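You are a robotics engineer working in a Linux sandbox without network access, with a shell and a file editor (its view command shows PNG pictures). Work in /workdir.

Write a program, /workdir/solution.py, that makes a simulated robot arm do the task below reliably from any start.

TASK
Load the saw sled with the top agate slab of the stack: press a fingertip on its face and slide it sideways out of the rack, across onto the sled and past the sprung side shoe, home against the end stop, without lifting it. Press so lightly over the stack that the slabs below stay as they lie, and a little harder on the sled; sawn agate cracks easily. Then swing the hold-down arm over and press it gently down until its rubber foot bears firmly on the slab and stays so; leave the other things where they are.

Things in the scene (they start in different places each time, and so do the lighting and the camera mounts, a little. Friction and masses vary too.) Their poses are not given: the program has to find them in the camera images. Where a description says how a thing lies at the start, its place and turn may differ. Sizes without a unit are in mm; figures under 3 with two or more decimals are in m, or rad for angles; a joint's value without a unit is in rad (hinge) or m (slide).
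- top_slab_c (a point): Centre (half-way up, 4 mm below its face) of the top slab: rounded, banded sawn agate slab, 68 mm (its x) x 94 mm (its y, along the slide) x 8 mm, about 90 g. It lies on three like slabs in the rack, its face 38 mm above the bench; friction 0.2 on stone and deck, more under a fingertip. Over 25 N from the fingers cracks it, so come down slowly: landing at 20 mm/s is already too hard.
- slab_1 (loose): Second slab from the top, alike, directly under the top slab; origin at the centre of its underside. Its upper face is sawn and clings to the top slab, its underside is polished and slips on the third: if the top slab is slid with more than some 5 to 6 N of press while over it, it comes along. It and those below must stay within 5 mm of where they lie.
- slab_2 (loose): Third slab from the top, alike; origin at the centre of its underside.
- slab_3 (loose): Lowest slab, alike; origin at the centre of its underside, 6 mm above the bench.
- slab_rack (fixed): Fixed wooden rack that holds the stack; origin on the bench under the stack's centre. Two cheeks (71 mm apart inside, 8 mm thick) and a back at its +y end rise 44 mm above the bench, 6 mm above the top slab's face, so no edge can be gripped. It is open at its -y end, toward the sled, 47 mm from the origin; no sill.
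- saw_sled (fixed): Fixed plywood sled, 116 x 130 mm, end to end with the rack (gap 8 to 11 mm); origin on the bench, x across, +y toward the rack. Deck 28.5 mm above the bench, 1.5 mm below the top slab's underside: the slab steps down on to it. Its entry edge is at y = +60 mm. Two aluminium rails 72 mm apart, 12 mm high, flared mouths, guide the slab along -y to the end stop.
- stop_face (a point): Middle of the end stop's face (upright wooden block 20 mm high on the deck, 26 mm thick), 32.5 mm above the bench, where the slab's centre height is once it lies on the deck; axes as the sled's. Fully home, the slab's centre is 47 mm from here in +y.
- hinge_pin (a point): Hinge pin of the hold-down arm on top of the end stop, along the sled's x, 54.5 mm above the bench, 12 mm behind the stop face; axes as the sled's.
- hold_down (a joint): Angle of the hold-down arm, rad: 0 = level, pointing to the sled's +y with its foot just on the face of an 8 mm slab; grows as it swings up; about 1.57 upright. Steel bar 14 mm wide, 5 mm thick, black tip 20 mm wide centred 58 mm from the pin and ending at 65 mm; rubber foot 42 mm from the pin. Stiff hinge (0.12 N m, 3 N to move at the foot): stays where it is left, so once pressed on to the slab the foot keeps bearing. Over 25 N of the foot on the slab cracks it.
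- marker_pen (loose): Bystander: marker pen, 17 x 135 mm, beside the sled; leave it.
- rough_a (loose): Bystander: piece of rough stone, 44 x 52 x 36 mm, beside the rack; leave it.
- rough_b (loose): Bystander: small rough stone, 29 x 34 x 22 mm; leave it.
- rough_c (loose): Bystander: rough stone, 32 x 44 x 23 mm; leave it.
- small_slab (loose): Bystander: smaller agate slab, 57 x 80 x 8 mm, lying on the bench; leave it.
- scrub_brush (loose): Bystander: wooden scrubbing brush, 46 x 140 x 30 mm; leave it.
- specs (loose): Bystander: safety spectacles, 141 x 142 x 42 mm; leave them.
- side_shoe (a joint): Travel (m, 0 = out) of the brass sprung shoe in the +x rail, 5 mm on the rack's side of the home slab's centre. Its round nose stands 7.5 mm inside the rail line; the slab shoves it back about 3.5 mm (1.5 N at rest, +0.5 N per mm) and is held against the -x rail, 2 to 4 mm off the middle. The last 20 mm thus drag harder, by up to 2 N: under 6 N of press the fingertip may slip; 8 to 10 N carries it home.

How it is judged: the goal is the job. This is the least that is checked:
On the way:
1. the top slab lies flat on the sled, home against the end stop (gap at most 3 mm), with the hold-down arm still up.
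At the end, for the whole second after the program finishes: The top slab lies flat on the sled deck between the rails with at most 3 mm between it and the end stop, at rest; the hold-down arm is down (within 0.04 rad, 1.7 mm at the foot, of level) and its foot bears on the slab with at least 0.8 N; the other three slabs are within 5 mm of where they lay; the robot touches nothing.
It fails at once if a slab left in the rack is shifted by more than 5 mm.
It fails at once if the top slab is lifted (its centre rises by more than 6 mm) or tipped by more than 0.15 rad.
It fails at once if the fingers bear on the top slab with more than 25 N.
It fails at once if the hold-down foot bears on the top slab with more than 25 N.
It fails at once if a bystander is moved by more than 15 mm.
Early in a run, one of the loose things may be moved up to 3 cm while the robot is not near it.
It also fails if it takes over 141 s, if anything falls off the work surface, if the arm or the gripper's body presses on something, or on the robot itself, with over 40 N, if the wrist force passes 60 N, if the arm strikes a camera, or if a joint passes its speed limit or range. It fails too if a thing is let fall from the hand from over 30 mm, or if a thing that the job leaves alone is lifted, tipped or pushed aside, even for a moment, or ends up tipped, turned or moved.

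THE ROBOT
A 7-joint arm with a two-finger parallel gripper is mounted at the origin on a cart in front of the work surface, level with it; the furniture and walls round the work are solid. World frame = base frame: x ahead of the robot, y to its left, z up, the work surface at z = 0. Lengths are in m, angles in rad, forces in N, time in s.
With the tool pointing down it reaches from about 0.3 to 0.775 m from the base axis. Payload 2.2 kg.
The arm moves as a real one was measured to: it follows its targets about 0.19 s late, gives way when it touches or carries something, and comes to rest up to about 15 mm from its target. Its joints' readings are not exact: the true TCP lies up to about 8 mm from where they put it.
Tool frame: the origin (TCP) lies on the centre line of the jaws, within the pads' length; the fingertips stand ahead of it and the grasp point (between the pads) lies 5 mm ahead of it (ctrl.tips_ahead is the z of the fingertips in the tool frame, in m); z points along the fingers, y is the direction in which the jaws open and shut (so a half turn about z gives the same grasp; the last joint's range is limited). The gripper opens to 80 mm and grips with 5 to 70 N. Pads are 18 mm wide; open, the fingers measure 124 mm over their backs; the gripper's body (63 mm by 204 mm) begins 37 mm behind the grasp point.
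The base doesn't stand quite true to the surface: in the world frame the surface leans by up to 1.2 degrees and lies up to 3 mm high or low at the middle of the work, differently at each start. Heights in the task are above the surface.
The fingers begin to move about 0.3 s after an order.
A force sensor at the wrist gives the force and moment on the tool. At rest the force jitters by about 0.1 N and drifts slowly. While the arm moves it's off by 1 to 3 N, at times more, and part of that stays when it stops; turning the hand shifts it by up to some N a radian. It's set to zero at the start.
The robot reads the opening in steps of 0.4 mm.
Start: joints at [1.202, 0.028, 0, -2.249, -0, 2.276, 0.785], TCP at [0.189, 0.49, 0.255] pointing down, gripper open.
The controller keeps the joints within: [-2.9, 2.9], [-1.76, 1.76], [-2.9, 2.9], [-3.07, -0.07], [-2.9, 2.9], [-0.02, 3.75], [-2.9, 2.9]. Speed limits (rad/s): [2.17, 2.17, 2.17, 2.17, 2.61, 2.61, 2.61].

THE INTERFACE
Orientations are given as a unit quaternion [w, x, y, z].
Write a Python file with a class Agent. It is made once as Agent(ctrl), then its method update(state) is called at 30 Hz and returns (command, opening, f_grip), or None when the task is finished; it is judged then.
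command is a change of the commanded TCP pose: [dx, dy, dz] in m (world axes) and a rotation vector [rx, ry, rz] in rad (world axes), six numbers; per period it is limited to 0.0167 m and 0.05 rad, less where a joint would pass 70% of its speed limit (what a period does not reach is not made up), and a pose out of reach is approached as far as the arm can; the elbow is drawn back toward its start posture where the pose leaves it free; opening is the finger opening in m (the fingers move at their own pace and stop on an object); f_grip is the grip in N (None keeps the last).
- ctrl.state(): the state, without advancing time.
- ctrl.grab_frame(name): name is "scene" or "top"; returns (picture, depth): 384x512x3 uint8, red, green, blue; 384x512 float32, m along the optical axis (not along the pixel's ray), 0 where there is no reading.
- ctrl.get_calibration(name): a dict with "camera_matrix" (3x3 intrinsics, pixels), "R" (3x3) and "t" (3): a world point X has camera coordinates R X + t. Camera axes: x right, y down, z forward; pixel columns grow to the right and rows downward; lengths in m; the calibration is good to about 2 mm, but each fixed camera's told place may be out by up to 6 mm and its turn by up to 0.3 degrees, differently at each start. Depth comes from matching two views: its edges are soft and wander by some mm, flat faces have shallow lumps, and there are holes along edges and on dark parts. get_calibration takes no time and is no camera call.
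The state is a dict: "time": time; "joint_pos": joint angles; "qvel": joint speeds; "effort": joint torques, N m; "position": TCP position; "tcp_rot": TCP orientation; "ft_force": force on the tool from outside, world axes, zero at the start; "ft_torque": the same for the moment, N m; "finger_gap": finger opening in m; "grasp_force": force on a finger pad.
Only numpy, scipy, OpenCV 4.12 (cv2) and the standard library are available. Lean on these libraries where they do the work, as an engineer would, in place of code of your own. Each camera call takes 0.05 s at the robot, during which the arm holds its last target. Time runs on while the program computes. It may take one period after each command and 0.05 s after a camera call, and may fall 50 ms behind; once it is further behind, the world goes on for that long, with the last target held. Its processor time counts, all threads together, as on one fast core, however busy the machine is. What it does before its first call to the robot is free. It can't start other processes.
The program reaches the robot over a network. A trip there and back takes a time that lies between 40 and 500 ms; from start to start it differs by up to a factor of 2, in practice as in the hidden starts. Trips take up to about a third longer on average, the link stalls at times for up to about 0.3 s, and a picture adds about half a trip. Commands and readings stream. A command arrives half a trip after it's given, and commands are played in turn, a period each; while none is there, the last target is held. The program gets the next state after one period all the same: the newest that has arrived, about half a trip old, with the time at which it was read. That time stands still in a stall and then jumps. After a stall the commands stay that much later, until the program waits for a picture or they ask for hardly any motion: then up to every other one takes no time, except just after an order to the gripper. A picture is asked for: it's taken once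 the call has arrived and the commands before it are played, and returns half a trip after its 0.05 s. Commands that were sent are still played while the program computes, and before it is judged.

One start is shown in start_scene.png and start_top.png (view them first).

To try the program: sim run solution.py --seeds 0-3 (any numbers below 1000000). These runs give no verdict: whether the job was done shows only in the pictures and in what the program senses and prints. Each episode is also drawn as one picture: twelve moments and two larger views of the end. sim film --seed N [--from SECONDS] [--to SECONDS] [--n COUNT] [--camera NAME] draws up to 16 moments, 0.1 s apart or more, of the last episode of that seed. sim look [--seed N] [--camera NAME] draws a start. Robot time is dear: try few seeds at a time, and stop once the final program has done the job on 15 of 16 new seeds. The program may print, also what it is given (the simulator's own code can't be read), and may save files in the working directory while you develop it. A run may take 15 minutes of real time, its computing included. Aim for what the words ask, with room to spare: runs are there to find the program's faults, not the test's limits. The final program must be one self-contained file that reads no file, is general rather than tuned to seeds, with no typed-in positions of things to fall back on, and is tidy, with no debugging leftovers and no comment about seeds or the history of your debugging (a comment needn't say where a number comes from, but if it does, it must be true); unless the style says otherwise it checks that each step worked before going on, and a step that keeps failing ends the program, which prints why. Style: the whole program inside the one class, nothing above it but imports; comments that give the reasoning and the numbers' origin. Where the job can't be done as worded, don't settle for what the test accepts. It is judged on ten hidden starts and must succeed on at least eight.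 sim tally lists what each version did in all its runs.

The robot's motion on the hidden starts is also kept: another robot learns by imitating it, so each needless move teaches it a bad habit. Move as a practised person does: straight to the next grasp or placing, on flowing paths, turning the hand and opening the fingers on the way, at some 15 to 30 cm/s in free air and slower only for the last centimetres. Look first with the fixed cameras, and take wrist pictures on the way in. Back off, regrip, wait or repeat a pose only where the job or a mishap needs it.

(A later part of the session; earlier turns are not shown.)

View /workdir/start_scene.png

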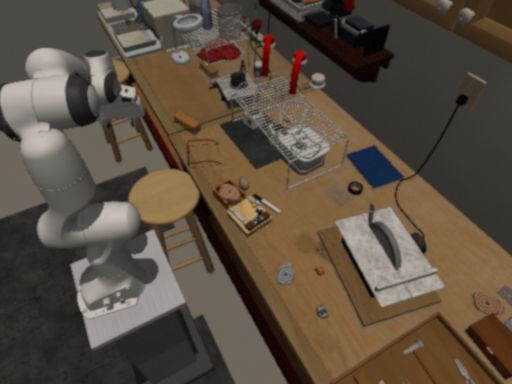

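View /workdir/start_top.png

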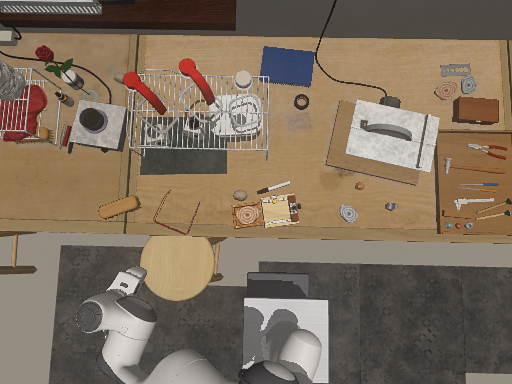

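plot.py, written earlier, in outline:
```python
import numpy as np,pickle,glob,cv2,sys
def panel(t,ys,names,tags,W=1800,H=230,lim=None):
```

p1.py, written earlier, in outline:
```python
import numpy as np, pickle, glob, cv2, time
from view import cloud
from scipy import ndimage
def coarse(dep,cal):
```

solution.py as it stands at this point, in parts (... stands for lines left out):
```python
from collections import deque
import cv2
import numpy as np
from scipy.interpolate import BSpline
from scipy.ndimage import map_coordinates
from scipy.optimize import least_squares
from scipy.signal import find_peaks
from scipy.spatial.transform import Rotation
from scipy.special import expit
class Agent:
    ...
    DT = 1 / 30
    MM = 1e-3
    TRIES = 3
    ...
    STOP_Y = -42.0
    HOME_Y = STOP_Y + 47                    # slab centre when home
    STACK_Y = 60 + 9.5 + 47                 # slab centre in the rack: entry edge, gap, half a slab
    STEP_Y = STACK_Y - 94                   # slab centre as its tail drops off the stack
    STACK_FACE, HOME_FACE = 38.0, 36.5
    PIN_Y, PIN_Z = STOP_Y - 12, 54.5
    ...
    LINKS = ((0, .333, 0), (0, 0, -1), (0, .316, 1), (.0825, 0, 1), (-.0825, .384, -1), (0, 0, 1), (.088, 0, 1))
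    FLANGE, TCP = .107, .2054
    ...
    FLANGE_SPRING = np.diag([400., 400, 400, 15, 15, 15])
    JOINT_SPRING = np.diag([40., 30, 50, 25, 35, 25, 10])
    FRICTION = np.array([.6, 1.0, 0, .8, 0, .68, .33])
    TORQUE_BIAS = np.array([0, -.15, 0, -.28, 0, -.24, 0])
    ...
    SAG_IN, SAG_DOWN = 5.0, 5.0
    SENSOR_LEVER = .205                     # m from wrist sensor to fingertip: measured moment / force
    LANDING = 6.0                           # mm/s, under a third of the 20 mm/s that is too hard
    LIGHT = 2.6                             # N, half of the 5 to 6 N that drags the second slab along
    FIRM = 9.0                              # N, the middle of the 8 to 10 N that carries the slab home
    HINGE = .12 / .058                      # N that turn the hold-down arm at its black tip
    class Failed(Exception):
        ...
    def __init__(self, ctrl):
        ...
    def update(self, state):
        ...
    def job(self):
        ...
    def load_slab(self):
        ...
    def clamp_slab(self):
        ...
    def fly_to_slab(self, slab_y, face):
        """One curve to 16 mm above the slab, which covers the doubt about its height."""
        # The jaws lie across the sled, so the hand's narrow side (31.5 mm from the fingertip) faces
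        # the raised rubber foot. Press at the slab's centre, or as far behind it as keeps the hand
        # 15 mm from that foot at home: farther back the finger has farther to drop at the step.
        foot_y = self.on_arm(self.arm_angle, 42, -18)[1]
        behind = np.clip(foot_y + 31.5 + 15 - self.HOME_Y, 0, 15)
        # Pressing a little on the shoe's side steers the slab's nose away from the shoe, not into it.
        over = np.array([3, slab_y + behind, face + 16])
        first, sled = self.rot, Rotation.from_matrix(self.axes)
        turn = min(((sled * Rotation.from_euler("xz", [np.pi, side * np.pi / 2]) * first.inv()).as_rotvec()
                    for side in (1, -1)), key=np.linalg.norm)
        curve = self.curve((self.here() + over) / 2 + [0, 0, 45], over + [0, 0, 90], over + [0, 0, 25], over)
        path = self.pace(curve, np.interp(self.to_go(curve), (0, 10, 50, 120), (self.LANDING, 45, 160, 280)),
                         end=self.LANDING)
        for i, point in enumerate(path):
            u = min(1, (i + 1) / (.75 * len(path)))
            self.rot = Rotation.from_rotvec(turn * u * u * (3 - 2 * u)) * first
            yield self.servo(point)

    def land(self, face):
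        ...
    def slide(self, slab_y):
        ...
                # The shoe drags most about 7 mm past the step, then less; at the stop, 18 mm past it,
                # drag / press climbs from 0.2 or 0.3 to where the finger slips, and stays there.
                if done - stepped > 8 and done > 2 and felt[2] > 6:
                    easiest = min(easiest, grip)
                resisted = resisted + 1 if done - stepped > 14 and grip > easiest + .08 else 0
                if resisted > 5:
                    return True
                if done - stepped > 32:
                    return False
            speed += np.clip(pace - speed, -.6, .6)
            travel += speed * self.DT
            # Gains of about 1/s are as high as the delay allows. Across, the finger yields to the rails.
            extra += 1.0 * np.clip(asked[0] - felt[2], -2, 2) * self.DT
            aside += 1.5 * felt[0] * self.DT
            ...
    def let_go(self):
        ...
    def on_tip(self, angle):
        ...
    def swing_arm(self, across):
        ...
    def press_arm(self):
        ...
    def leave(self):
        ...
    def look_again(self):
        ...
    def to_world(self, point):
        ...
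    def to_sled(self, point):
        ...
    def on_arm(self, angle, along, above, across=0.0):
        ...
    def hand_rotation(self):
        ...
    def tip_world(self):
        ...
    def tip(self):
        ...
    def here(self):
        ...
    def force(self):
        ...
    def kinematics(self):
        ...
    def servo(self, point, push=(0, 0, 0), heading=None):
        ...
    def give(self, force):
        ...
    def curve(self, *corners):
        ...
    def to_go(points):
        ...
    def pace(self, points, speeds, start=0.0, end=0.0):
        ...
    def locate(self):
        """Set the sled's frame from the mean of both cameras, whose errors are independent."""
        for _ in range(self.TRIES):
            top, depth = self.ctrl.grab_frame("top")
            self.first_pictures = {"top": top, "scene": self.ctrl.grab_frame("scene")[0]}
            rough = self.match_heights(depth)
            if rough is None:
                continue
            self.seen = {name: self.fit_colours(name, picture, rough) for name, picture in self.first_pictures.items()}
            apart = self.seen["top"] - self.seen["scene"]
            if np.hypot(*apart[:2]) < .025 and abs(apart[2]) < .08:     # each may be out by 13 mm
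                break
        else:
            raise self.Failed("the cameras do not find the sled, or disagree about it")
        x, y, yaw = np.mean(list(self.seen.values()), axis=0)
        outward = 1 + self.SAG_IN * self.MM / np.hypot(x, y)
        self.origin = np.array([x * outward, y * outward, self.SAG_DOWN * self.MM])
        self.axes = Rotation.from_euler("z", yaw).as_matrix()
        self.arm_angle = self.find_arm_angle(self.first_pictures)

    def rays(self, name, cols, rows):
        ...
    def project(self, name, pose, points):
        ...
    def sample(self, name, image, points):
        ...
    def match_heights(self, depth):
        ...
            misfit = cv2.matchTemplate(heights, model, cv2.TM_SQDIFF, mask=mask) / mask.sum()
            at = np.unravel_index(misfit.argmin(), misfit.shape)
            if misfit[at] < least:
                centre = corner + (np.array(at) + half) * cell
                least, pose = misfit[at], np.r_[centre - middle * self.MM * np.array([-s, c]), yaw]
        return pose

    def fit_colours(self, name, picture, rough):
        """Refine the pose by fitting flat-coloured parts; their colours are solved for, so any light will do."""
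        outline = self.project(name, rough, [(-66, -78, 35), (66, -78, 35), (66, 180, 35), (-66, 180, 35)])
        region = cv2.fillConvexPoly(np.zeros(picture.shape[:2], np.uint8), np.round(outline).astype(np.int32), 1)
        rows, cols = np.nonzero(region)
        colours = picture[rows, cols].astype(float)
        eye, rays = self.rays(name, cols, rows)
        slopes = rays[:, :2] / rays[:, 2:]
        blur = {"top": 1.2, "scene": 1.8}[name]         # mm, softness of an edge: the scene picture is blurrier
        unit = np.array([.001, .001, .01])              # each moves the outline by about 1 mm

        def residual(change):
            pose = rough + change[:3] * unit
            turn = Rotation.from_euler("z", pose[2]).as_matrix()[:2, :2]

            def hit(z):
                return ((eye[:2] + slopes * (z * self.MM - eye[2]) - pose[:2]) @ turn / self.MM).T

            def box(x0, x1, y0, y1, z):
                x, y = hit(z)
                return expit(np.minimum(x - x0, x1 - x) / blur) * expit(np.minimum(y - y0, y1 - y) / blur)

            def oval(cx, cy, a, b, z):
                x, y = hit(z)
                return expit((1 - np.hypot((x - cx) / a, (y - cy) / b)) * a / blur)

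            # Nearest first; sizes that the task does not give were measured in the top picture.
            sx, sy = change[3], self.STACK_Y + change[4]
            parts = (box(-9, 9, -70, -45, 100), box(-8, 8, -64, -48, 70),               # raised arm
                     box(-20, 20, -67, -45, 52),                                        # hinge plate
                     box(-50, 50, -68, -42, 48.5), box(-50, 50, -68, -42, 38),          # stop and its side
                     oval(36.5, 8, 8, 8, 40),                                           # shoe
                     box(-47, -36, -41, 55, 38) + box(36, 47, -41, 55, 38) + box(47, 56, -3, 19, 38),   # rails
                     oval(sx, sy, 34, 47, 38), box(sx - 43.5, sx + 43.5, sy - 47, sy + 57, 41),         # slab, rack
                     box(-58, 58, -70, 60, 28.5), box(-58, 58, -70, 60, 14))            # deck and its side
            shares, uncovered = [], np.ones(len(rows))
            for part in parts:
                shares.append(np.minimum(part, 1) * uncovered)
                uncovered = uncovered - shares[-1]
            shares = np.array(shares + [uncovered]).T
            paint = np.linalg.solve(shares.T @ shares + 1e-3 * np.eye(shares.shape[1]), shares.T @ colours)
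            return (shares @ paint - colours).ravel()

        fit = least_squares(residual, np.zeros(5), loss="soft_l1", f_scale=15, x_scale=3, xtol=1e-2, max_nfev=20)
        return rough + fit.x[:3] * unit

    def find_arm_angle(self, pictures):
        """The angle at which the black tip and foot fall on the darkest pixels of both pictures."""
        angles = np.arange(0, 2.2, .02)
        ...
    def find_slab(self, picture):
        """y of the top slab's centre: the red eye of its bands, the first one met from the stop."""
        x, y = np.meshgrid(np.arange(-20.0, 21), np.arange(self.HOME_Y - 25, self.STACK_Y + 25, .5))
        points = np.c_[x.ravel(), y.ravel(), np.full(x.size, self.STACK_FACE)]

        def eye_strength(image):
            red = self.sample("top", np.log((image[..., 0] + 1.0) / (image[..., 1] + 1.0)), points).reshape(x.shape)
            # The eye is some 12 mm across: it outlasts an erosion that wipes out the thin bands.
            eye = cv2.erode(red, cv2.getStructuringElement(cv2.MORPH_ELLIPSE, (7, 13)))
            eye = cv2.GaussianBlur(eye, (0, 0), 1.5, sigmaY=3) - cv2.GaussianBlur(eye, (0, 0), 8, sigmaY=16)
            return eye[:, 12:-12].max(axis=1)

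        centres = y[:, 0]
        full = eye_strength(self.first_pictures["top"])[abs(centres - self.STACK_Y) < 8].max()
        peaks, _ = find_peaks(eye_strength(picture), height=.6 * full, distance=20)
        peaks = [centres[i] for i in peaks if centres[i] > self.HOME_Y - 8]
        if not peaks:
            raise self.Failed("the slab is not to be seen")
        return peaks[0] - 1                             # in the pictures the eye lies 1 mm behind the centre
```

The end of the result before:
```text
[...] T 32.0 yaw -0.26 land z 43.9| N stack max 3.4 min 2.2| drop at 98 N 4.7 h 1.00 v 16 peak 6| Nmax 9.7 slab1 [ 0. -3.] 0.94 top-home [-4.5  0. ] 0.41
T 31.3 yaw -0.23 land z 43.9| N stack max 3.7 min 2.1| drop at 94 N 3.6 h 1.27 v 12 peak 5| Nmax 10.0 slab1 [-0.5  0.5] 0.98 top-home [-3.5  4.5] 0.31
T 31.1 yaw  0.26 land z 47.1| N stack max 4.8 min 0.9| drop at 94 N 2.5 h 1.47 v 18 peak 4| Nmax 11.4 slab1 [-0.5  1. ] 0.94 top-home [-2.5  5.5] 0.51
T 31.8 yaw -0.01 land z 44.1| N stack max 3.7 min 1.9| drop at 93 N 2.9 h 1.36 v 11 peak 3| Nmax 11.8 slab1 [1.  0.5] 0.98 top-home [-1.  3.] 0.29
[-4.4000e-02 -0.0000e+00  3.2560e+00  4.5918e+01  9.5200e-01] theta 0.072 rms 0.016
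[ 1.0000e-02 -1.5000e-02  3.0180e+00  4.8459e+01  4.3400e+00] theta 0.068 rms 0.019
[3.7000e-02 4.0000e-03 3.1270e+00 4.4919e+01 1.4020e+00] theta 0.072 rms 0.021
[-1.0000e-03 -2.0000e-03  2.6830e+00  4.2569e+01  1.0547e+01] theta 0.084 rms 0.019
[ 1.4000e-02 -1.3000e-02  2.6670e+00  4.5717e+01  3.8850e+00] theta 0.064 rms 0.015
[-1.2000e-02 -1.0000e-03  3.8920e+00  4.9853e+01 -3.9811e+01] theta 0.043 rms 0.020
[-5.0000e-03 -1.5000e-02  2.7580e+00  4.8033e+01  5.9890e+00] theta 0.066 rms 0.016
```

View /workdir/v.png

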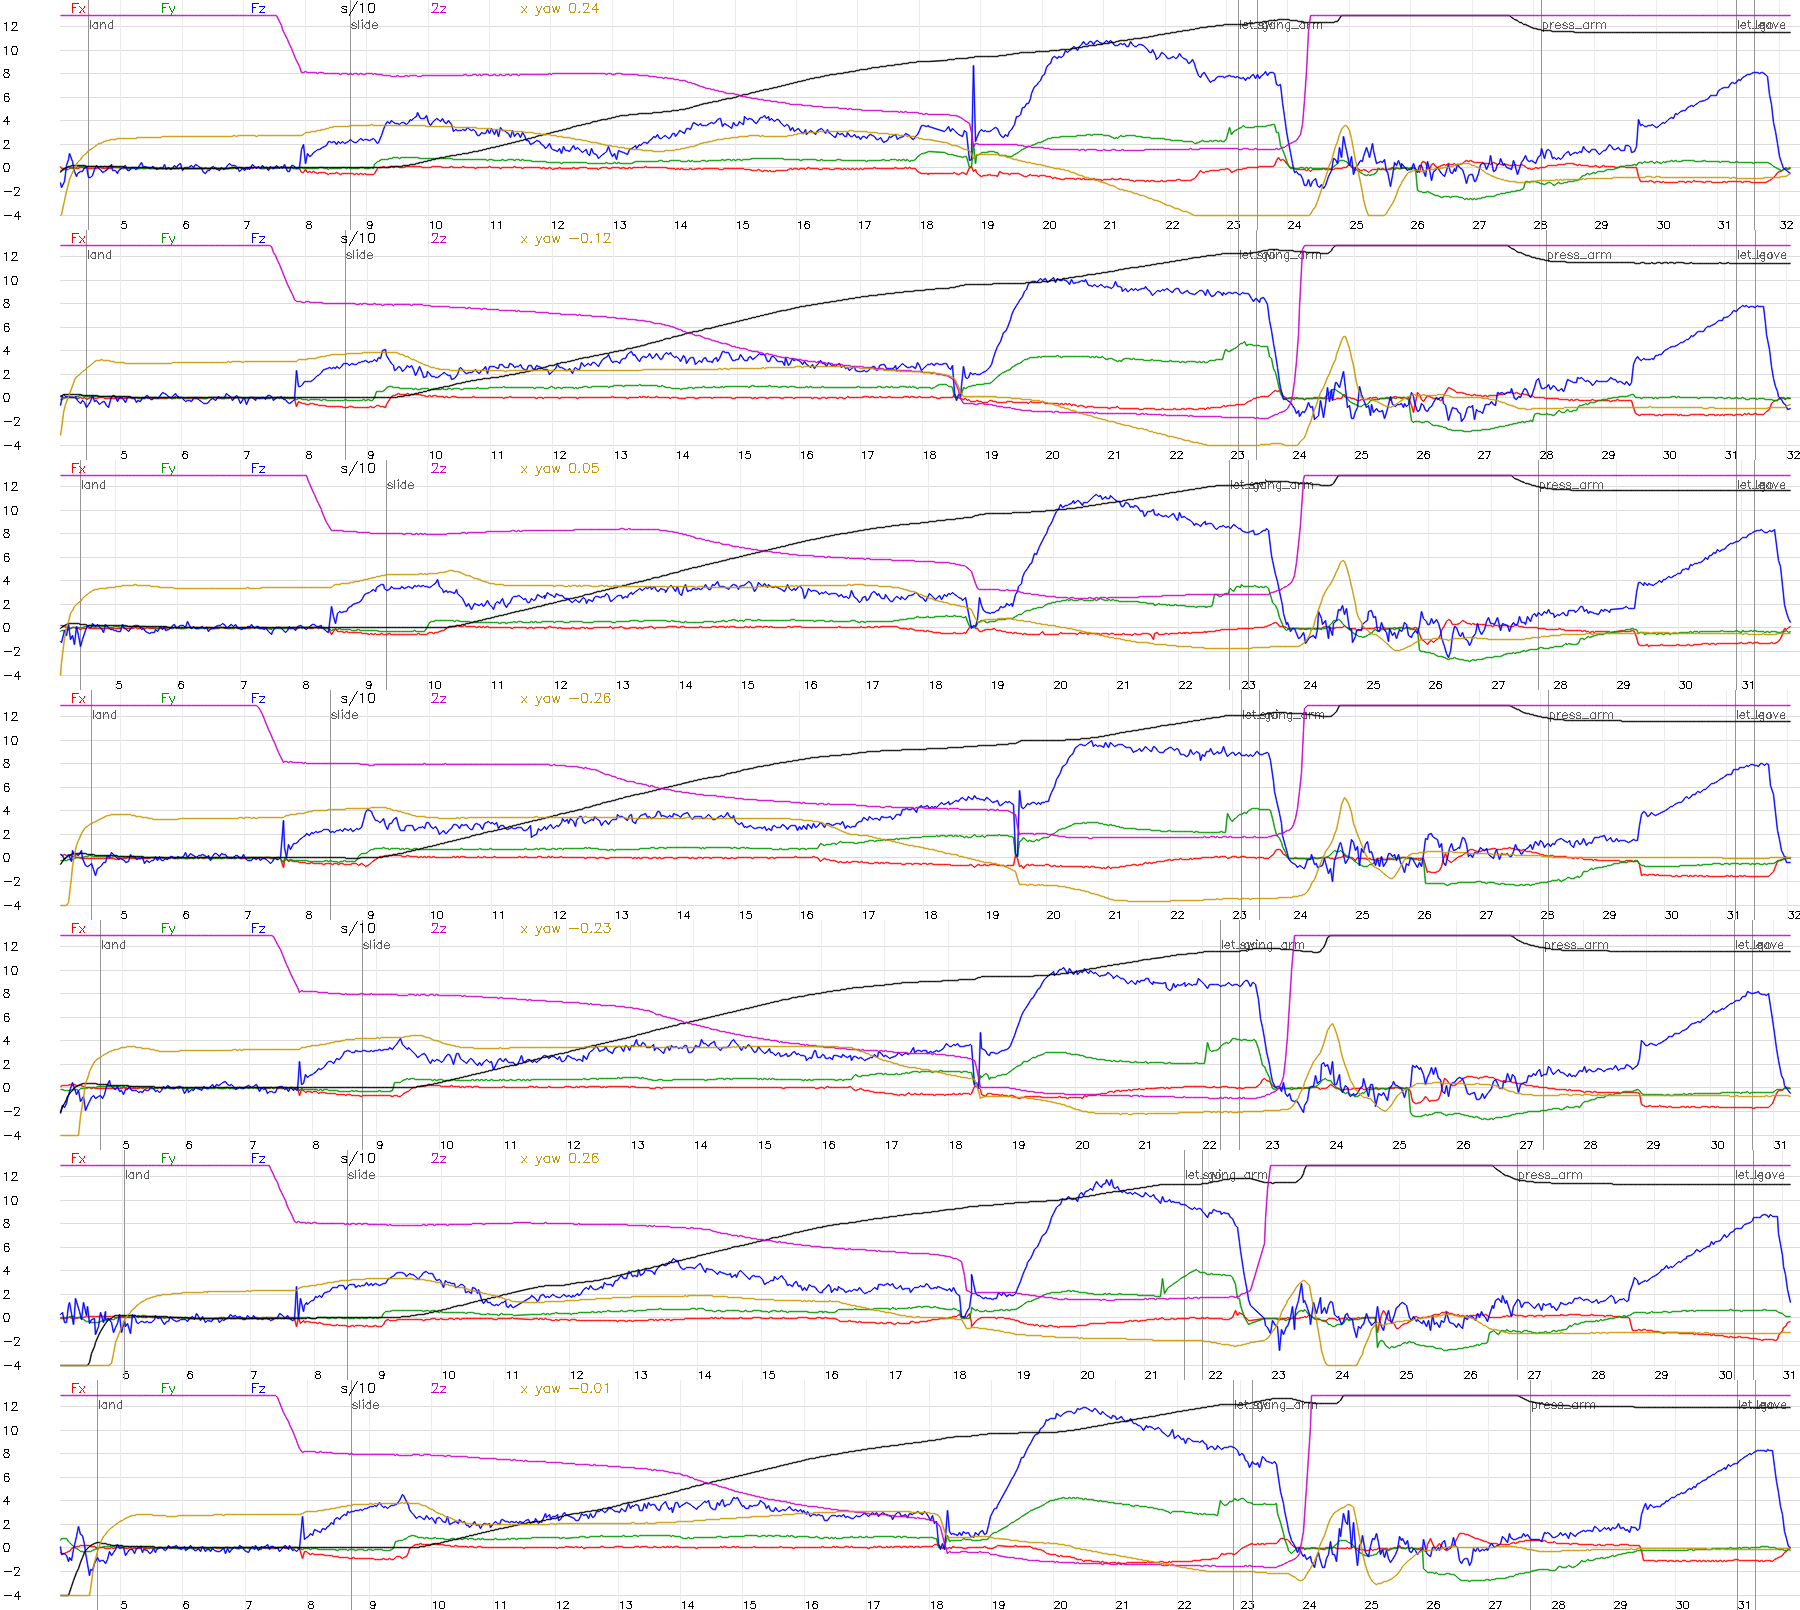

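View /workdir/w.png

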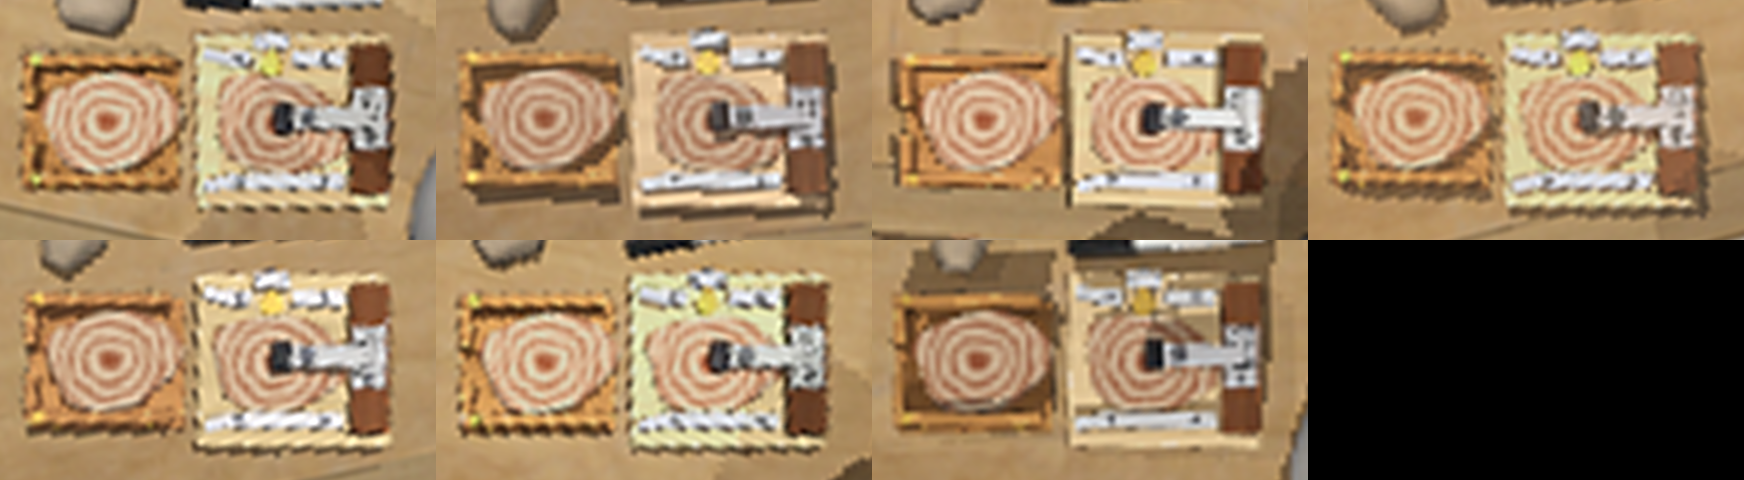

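```bash
cd /workdir; cat > yw.py <<'E'
from plot import *
from p1 import ortho
from scipy.ndimage import gaussian_filter as gf
def f(im):
    x=np.log((im[...,0]+1.)/(im[...,1]+1.));return (gf(x,2)-gf(x,8)).astype('f4')
for i in range(-int(sys.argv[1]),0):
    d=load(i);post=[x for x in d['pics'] if x[0]=='top' and x[1]=='post']
    if not post:continue
    a=f(ortho(d['pics'][0][2][0],d['cal']['top'],d['seen']['top'],.038));c=f(ortho(post[-1][2][0],d['cal']['top'],d['seen']['top'],.0365))
    e=gf(a,5)[145:175,130:165];v,u=np.unravel_index(e.argmax(),e.shape);v+=145;u+=130
    yy,xx=np.mgrid[-60:61,-85:86];M=((np.hypot(yy/58,xx/80)<1)&~((abs(yy+4)<26)&(xx>-22))).astype('f4');best=[]
    for an in np.arange(-40,41,2.):
        T=cv2.warpAffine(a,cv2.getRotationMatrix2D((int(u),int(v)),an,1),a.shape[::-1])[v-60:v+61,u-85:u+86]
        r=cv2.matchTemplate(c[80:241,370-110:370+111],T,cv2.TM_CCORR_NORMED,mask=M);p,q=np.unravel_index(r.argmax(),r.shape);best.append((round(float(r.max()),2),float(an),-(int(p)-20)/2,5-(int(q)-25)/2))
    k=d['tag']=='slide';print('%5.2f'%d['pose'][2],'land x %.1f'%d['p'][k][0,0],'ncc,deg,x,y',max(best),'eye0 x %.1f'%(-(v-160)/2))
E
python yw.py 24; cat > fv.py <<'E'
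from plot import *
from p1 import ortho
R=[]
for i in range(-7,0):
    d=load(i);row=[]
    for j,n in enumerate(('top','scene')):
        im=ortho(d['pics'][j][2][0],d['cal'][n],d['seen'][n],.04)[...,::-1].copy()
        for x in(-41.5,41.5):cv2.line(im,(0,int(160-2*x)),(580,int(160-2*x)),(0,255,0),1)
        for y in(-42,116.5):cv2.line(im,(int(380-2*y),0),(int(380-2*y),320),(0,255,0),1)
        cv2.putText(im,str(((d['seen']['top']-d['seen']['scene'])*1e3).round()),(5,15),0,.5,(255,255,255));row.append(cv2.resize(im,None,fx=.8,fy=.8))
    R.append(np.hstack(row))
R.append(R[0]*0);cv2.imwrite('v.png',np.vstack([np.hstack(R[i:i+2]) for i in range(0,8,2)]))
E
python fv.py
```

View /workdir/v.png

```text
Traceback (most recent call last):
  File "/workdir/yw.py", line 7, in <module>
    d=load(i);post=[x for x in d['pics'] if x[0]=='top' and x[1]=='post']
  File "/workdir/plot.py", line 16, in load
    d=pickle.load(open(sorted(glob.glob('data/e_*.pkl'))[i],'rb'));L=d['log'];a=d['pose'][2]
                       ~~~~~~~~~~~~~~~~~~~~~~~~~~~~~~~~~^^^
IndexError: list index out of range
```

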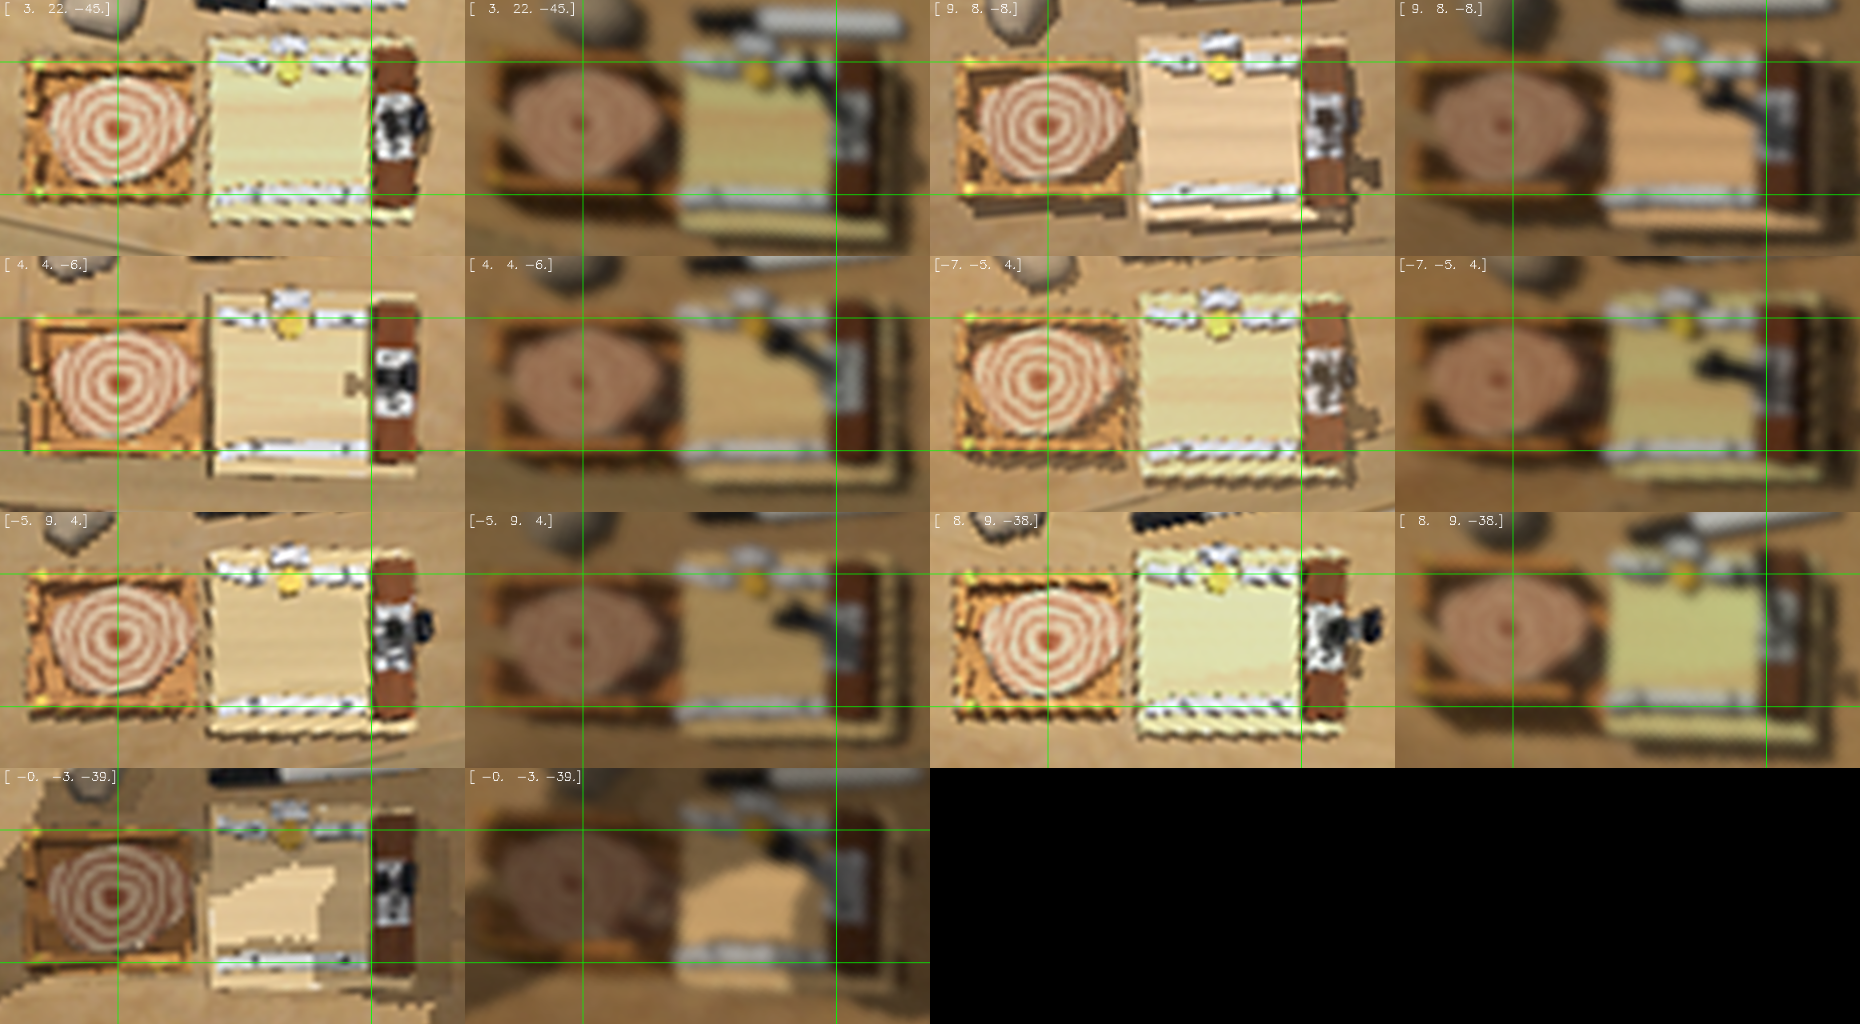

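```bash
cd /workdir; python yw.py $(( $(ls data/e_* | wc -l) - 1 ))
```

```text
-0.29 land x 3.0 ncc,deg,x,y (0.89, -14.0, -3.0, 6.5) eye0 x -0.5
 0.27 land x 2.3 ncc,deg,x,y (0.84, -6.0, -2.0, 5.5) eye0 x 1.5
-0.14 land x 2.7 ncc,deg,x,y (0.9, -8.0, -3.0, 5.0) eye0 x 0.0
 0.04 land x 2.2 ncc,deg,x,y (0.88, -18.0, -2.0, 6.0) eye0 x -2.0
-0.26 land x 2.4 ncc,deg,x,y (0.85, -22.0, -2.5, 6.5) eye0 x -2.0
-0.26 land x 2.5 ncc,deg,x,y (0.87, -4.0, -2.5, 6.0) eye0 x -0.5
-0.15 land x 1.0 ncc,deg,x,y (0.89, -16.0, -2.0, 7.5) eye0 x 2.0
-0.08 land x 1.3 ncc,deg,x,y (0.92, -6.0, -3.5, 8.0) eye0 x -1.5
-0.26 land x 1.1 ncc,deg,x,y (0.87, -4.0, -2.5, 7.5) eye0 x -0.5
 0.27 land x 0.7 ncc,deg,x,y (0.84, -4.0, -2.5, 6.5) eye0 x 1.0
 0.17 land x 0.8 ncc,deg,x,y (0.88, -10.0, -4.0, 7.0) eye0 x -0.5
-0.26 land x 3.9 ncc,deg,x,y (0.88, -8.0, -2.5, 7.5) eye0 x -0.5
 0.27 land x 3.6 ncc,deg,x,y (0.84, -6.0, -2.5, 6.5) eye0 x 1.0
 0.24 land x 3.6 ncc,deg,x,y (0.83, -22.0, -3.0, 7.0) eye0 x -1.0
-0.12 land x 3.7 ncc,deg,x,y (0.86, -22.0, -2.0, 6.0) eye0 x 1.5
 0.05 land x 4.5 ncc,deg,x,y (0.86, -16.0, -2.0, 6.5) eye0 x 0.5
-0.26 land x 4.1 ncc,deg,x,y (0.89, -10.0, -2.5, 7.5) eye0 x 2.0
-0.23 land x 4.2 ncc,deg,x,y (0.88, -12.0, -2.0, 7.0) eye0 x 1.0
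 0.26 land x 3.2 ncc,deg,x,y (0.86, -6.0, -3.0, 8.0) eye0 x -1.0
-0.01 land x 3.6 ncc,deg,x,y (0.88, -16.0, -2.0, 7.5) eye0 x -1.0
```

```bash
cd /workdir; python - <<'E'
s=open('solution.py').read()
def rep(a,b):
    global s
    assert a in s,a
    s=s.replace(a,b)
a=s.index("            self.seen = {name: self.fit_colours");b=s.index("        outward = 1")
s=s[:a]+'''            # Shadows and neighbours skew the turn in the slanting scene view, so that comes from the
            # top view. The scene fit may start 20 mm out; it is repeated with its window re-centred.
            above = aslant = self.fit_colours("top", rough, turning=True)
            for _ in range(2):
                aslant = self.fit_colours("scene", aslant, turning=False)
            if np.linalg.norm(above - aslant) < .04:    # each may be out by 13 mm, the slanting one by more
                break
        else:
            raise self.Failed("the cameras do not find the sled, or disagree about it")
        self.seen = {"top": above, "scene": aslant}
        x, y, yaw = .6 * above + .4 * aslant
'''+s[b:]
rep("from the mean of both cameras","from a weighted mean of both cameras")
rep("def fit_colours(self, name, picture, rough):","def fit_colours(self, name, rough, turning):")
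rep("        outline = self.project(name, rough","        picture = self.first_pictures[name]\n        outline = self.project(name, rough")
rep("unit = np.array([.001, .001, .01])              #","unit = np.array([.001, .001, .01 * turning])    #")
rep("over = np.array([3, slab_y","over = np.array([2, slab_y")
rep("done - stepped > 32","done - stepped > 36")
rep("return peaks[0] - 1                             # in the pictures the eye lies 1 mm behind the centre","return peaks[0] - 2                             # in the pictures the eye lies 2 mm behind the centre")
open('solution.py','w').write(s)
w=open('wrap.txt').read()
w=w.replace("pose=np.mean(list(s.seen.values()),0);","pose=s.seen['top'].copy();");open('wrap.txt','w').write(w)
E
cat > t2.py <<'E'
import pickle,glob,numpy as np,time,copy
from solution import Agent
np.set_printoptions(precision=1,suppress=True,linewidth=150)
class C:
    tips_ahead=.0136
    def __init__(s,d):s.d=d
    def state(s):return s.d['log'][0][2]
    def get_calibration(s,n):return copy.deepcopy(s.d['cal'][n])
    def grab_frame(s,n):return s.d['pics'][n=='scene'][2]
seen=set()
for f in sorted(glob.glob('data/e_*'))[1:]:
    d=pickle.load(open(f,'rb'));key=d['cal']['top']['t'][0]
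    if key in seen:continue
    seen.add(key);a=Agent(C(d));t=time.time();a.locate();t=time.time()-t;base=a.seen['scene'].copy();E=[]
    for sh in((.012,0),(-.012,0),(0,.012),(0,-.012)):
        b=Agent(C(d));b.cal['scene']['t']=b.cal['scene']['t']-b.cal['scene']['R']@np.r_[sh,0];p=a.seen['top'];b.first_pictures=a.first_pictures
        for _ in range(2):p=b.fit_colours('scene',p,False)
        E.append(np.linalg.norm(p[:2]-sh-base[:2])*1e3)
    print((a.seen['top']-base)[:2]*1e3,'vs old',(base-d['seen']['scene'])[:2]*1e3,np.array(E),'arm %.2f %.2f'%(a.arm_angle,d['arm']),'%.2fs'%t)
E
python t2.py
```

```text
[5.  0.5] vs old [-0.3 -1.1] [0. 0. 0. 0.] arm 1.88 1.86 0.49s
[-6.3  8.9] vs old [ 0.7 -1. ] [0.1 0.1 0.  0. ] arm 1.60 1.58 0.58s
[-0.1  6.7] vs old [-0.2 -1.1] [ 0.   0.   0.  20.7] arm 1.66 1.64 0.47s
[2.4 2. ] vs old [ 0.4 -1.1] [0.  0.1 0.  0. ] arm 1.76 1.74 0.57s
[ 7.8 -1. ] vs old [-0.4 -1.3] [0. 0. 0. 0.] arm 1.88 1.88 0.49s
[-1.8  1.6] vs old [ 0. -1.] [0.1 0.  0.1 0.1] arm 1.84 1.82 0.54s
[6.7 3.4] vs old [ 0.2 -0. ] [0. 0. 0. 0.] arm 1.58 1.58 0.49s
[-3.2 -5.9] vs old [0.1 0.2] [0. 0. 0. 0.] arm 1.82 1.82 0.50s
[-7.   1.9] vs old [0.2 0.2] [24.2  0.   0.1  0. ] arm 1.72 1.72 0.51s
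[ 5.6 24.1] vs old [-3.1 -2.1] [ 0.   0.3  0.  42.9] arm 1.68 1.68 0.55s
[10.5  7.1] vs old [-1.5  0.6] [0.2 0.1 0.1 0.3] arm 1.74 1.74 0.58s
[3.9 3.5] vs old [0.1 0.2] [0. 0. 0. 0.] arm 1.68 1.68 0.59s
[-7.1 -5.4] vs old [0.4 0.7] [0.  0.1 0.1 0.1] arm 1.70 1.70 0.53s
[-4.4  9.2] vs old [-0.3  0.1] [ 0.1  0.   0.1 22. ] arm 1.78 1.78 0.52s
[5.7 8.5] vs old [1.9 0.4] [0.  0.2 0.2 0.2] arm 1.86 1.86 0.60s
[-1.6 -2.9] vs old [1.4 0.1] [28.2  0.   0.   0. ] arm 1.60 1.60 0.51s
```

```bash
cd /workdir; python - <<'E'
s=open('solution.py').read()
def rep(a,b):
    global s
    assert a in s,a
    s=s.replace(a,b)
rep("""        fit = least_squares(residual, np.zeros(5),""","""        # From farther off than about 15 mm the fit may settle in a wrong place, hence a grid of starts.
        shifts = range(-reach, reach + 1, 8)
        start = min((np.array([dx, dy, 0.0, 0, 0]) for dx in shifts for dy in shifts),
                    key=lambda change: np.abs(residual(change)).sum())
        fit = least_squares(residual, start,""")
rep("def fit_colours(self, name, rough, turning):","def fit_colours(self, name, rough, turning=False, reach=0):")
rep("""            above = aslant = self.fit_colours("top", rough, turning=True)
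            for _ in range(2):
                aslant = self.fit_colours("scene", aslant, turning=False)
""","""            above = self.fit_colours("top", rough, turning=True)
            aslant = self.fit_colours("scene", self.fit_colours("scene", above, reach=24))
""")
rep("may start 20 mm out","may start 25 mm out")
open('solution.py','w').write(s)
t=open('t2.py').read().replace("for _ in range(2):p=b.fit_colours('scene',p,False)","p=b.fit_colours('scene',b.fit_colours('scene',p,reach=24))").replace("(0,-.012))","(0,-.012),(.014,.014),(-.014,-.014))");open('t2.py','w').write(t)
E
python t2.py
```

```text
[5.  0.5] vs old [-0.3 -1.1] [0. 0. 0. 0. 0. 0.] arm 1.88 1.86 0.52s
[-6.3  8.9] vs old [ 0.7 -1. ] [0.  0.1 0.  0.  0.1 0.1] arm 1.60 1.58 0.61s
[-0.1  6.7] vs old [-0.2 -1.1] [0. 0. 0. 0. 0. 0.] arm 1.66 1.64 0.50s
[2.4 2. ] vs old [ 0.4 -1.1] [0.  0.1 0.  0.  0.  0.1] arm 1.76 1.74 0.62s
[ 7.8 -1. ] vs old [-0.4 -1.3] [0. 0. 0. 0. 0. 0.] arm 1.88 1.88 0.53s
[-1.8  1.6] vs old [ 0. -1.] [0.1 0.  0.1 0.1 0.1 0.1] arm 1.84 1.82 0.57s
[6.7 3.4] vs old [ 0.2 -0. ] [0. 0. 0. 0. 0. 0.] arm 1.58 1.58 0.54s
[-3.2 -5.9] vs old [0.1 0.2] [0. 0. 0. 0. 0. 0.] arm 1.82 1.82 0.53s
[-7.   1.9] vs old [0.2 0.2] [0.  0.  0.1 0.  0.1 0.1] arm 1.72 1.72 0.53s
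[ 5.6 24.1] vs old [-3.1 -2.1] [0.  0.  0.  0.2 0.  0.1] arm 1.68 1.68 0.58s
[10.4  7.1] vs old [-1.4  0.6] [0.2 0.  0.  0.  0.1 0. ] arm 1.74 1.74 0.63s
[3.9 3.5] vs old [0.1 0.2] [0. 0. 0. 0. 0. 0.] arm 1.68 1.68 0.59s
[-7.1 -5.4] vs old [0.4 0.7] [0.  0.1 0.1 0.1 0.  0.1] arm 1.70 1.70 0.58s
[-4.4  9.2] vs old [-0.3  0.1] [0.1 0.  0.1 0.2 0.1 0.2] arm 1.78 1.78 0.56s
[5.7 8.5] vs old [1.9 0.4] [0.  0.2 0.2 0.2 0.2 0.2] arm 1.86 1.86 0.59s
[-1.6 -2.9] vs old [1.4 0.1] [0.  0.  0.  0.  0.  0.1] arm 1.60 1.60 0.55s
```

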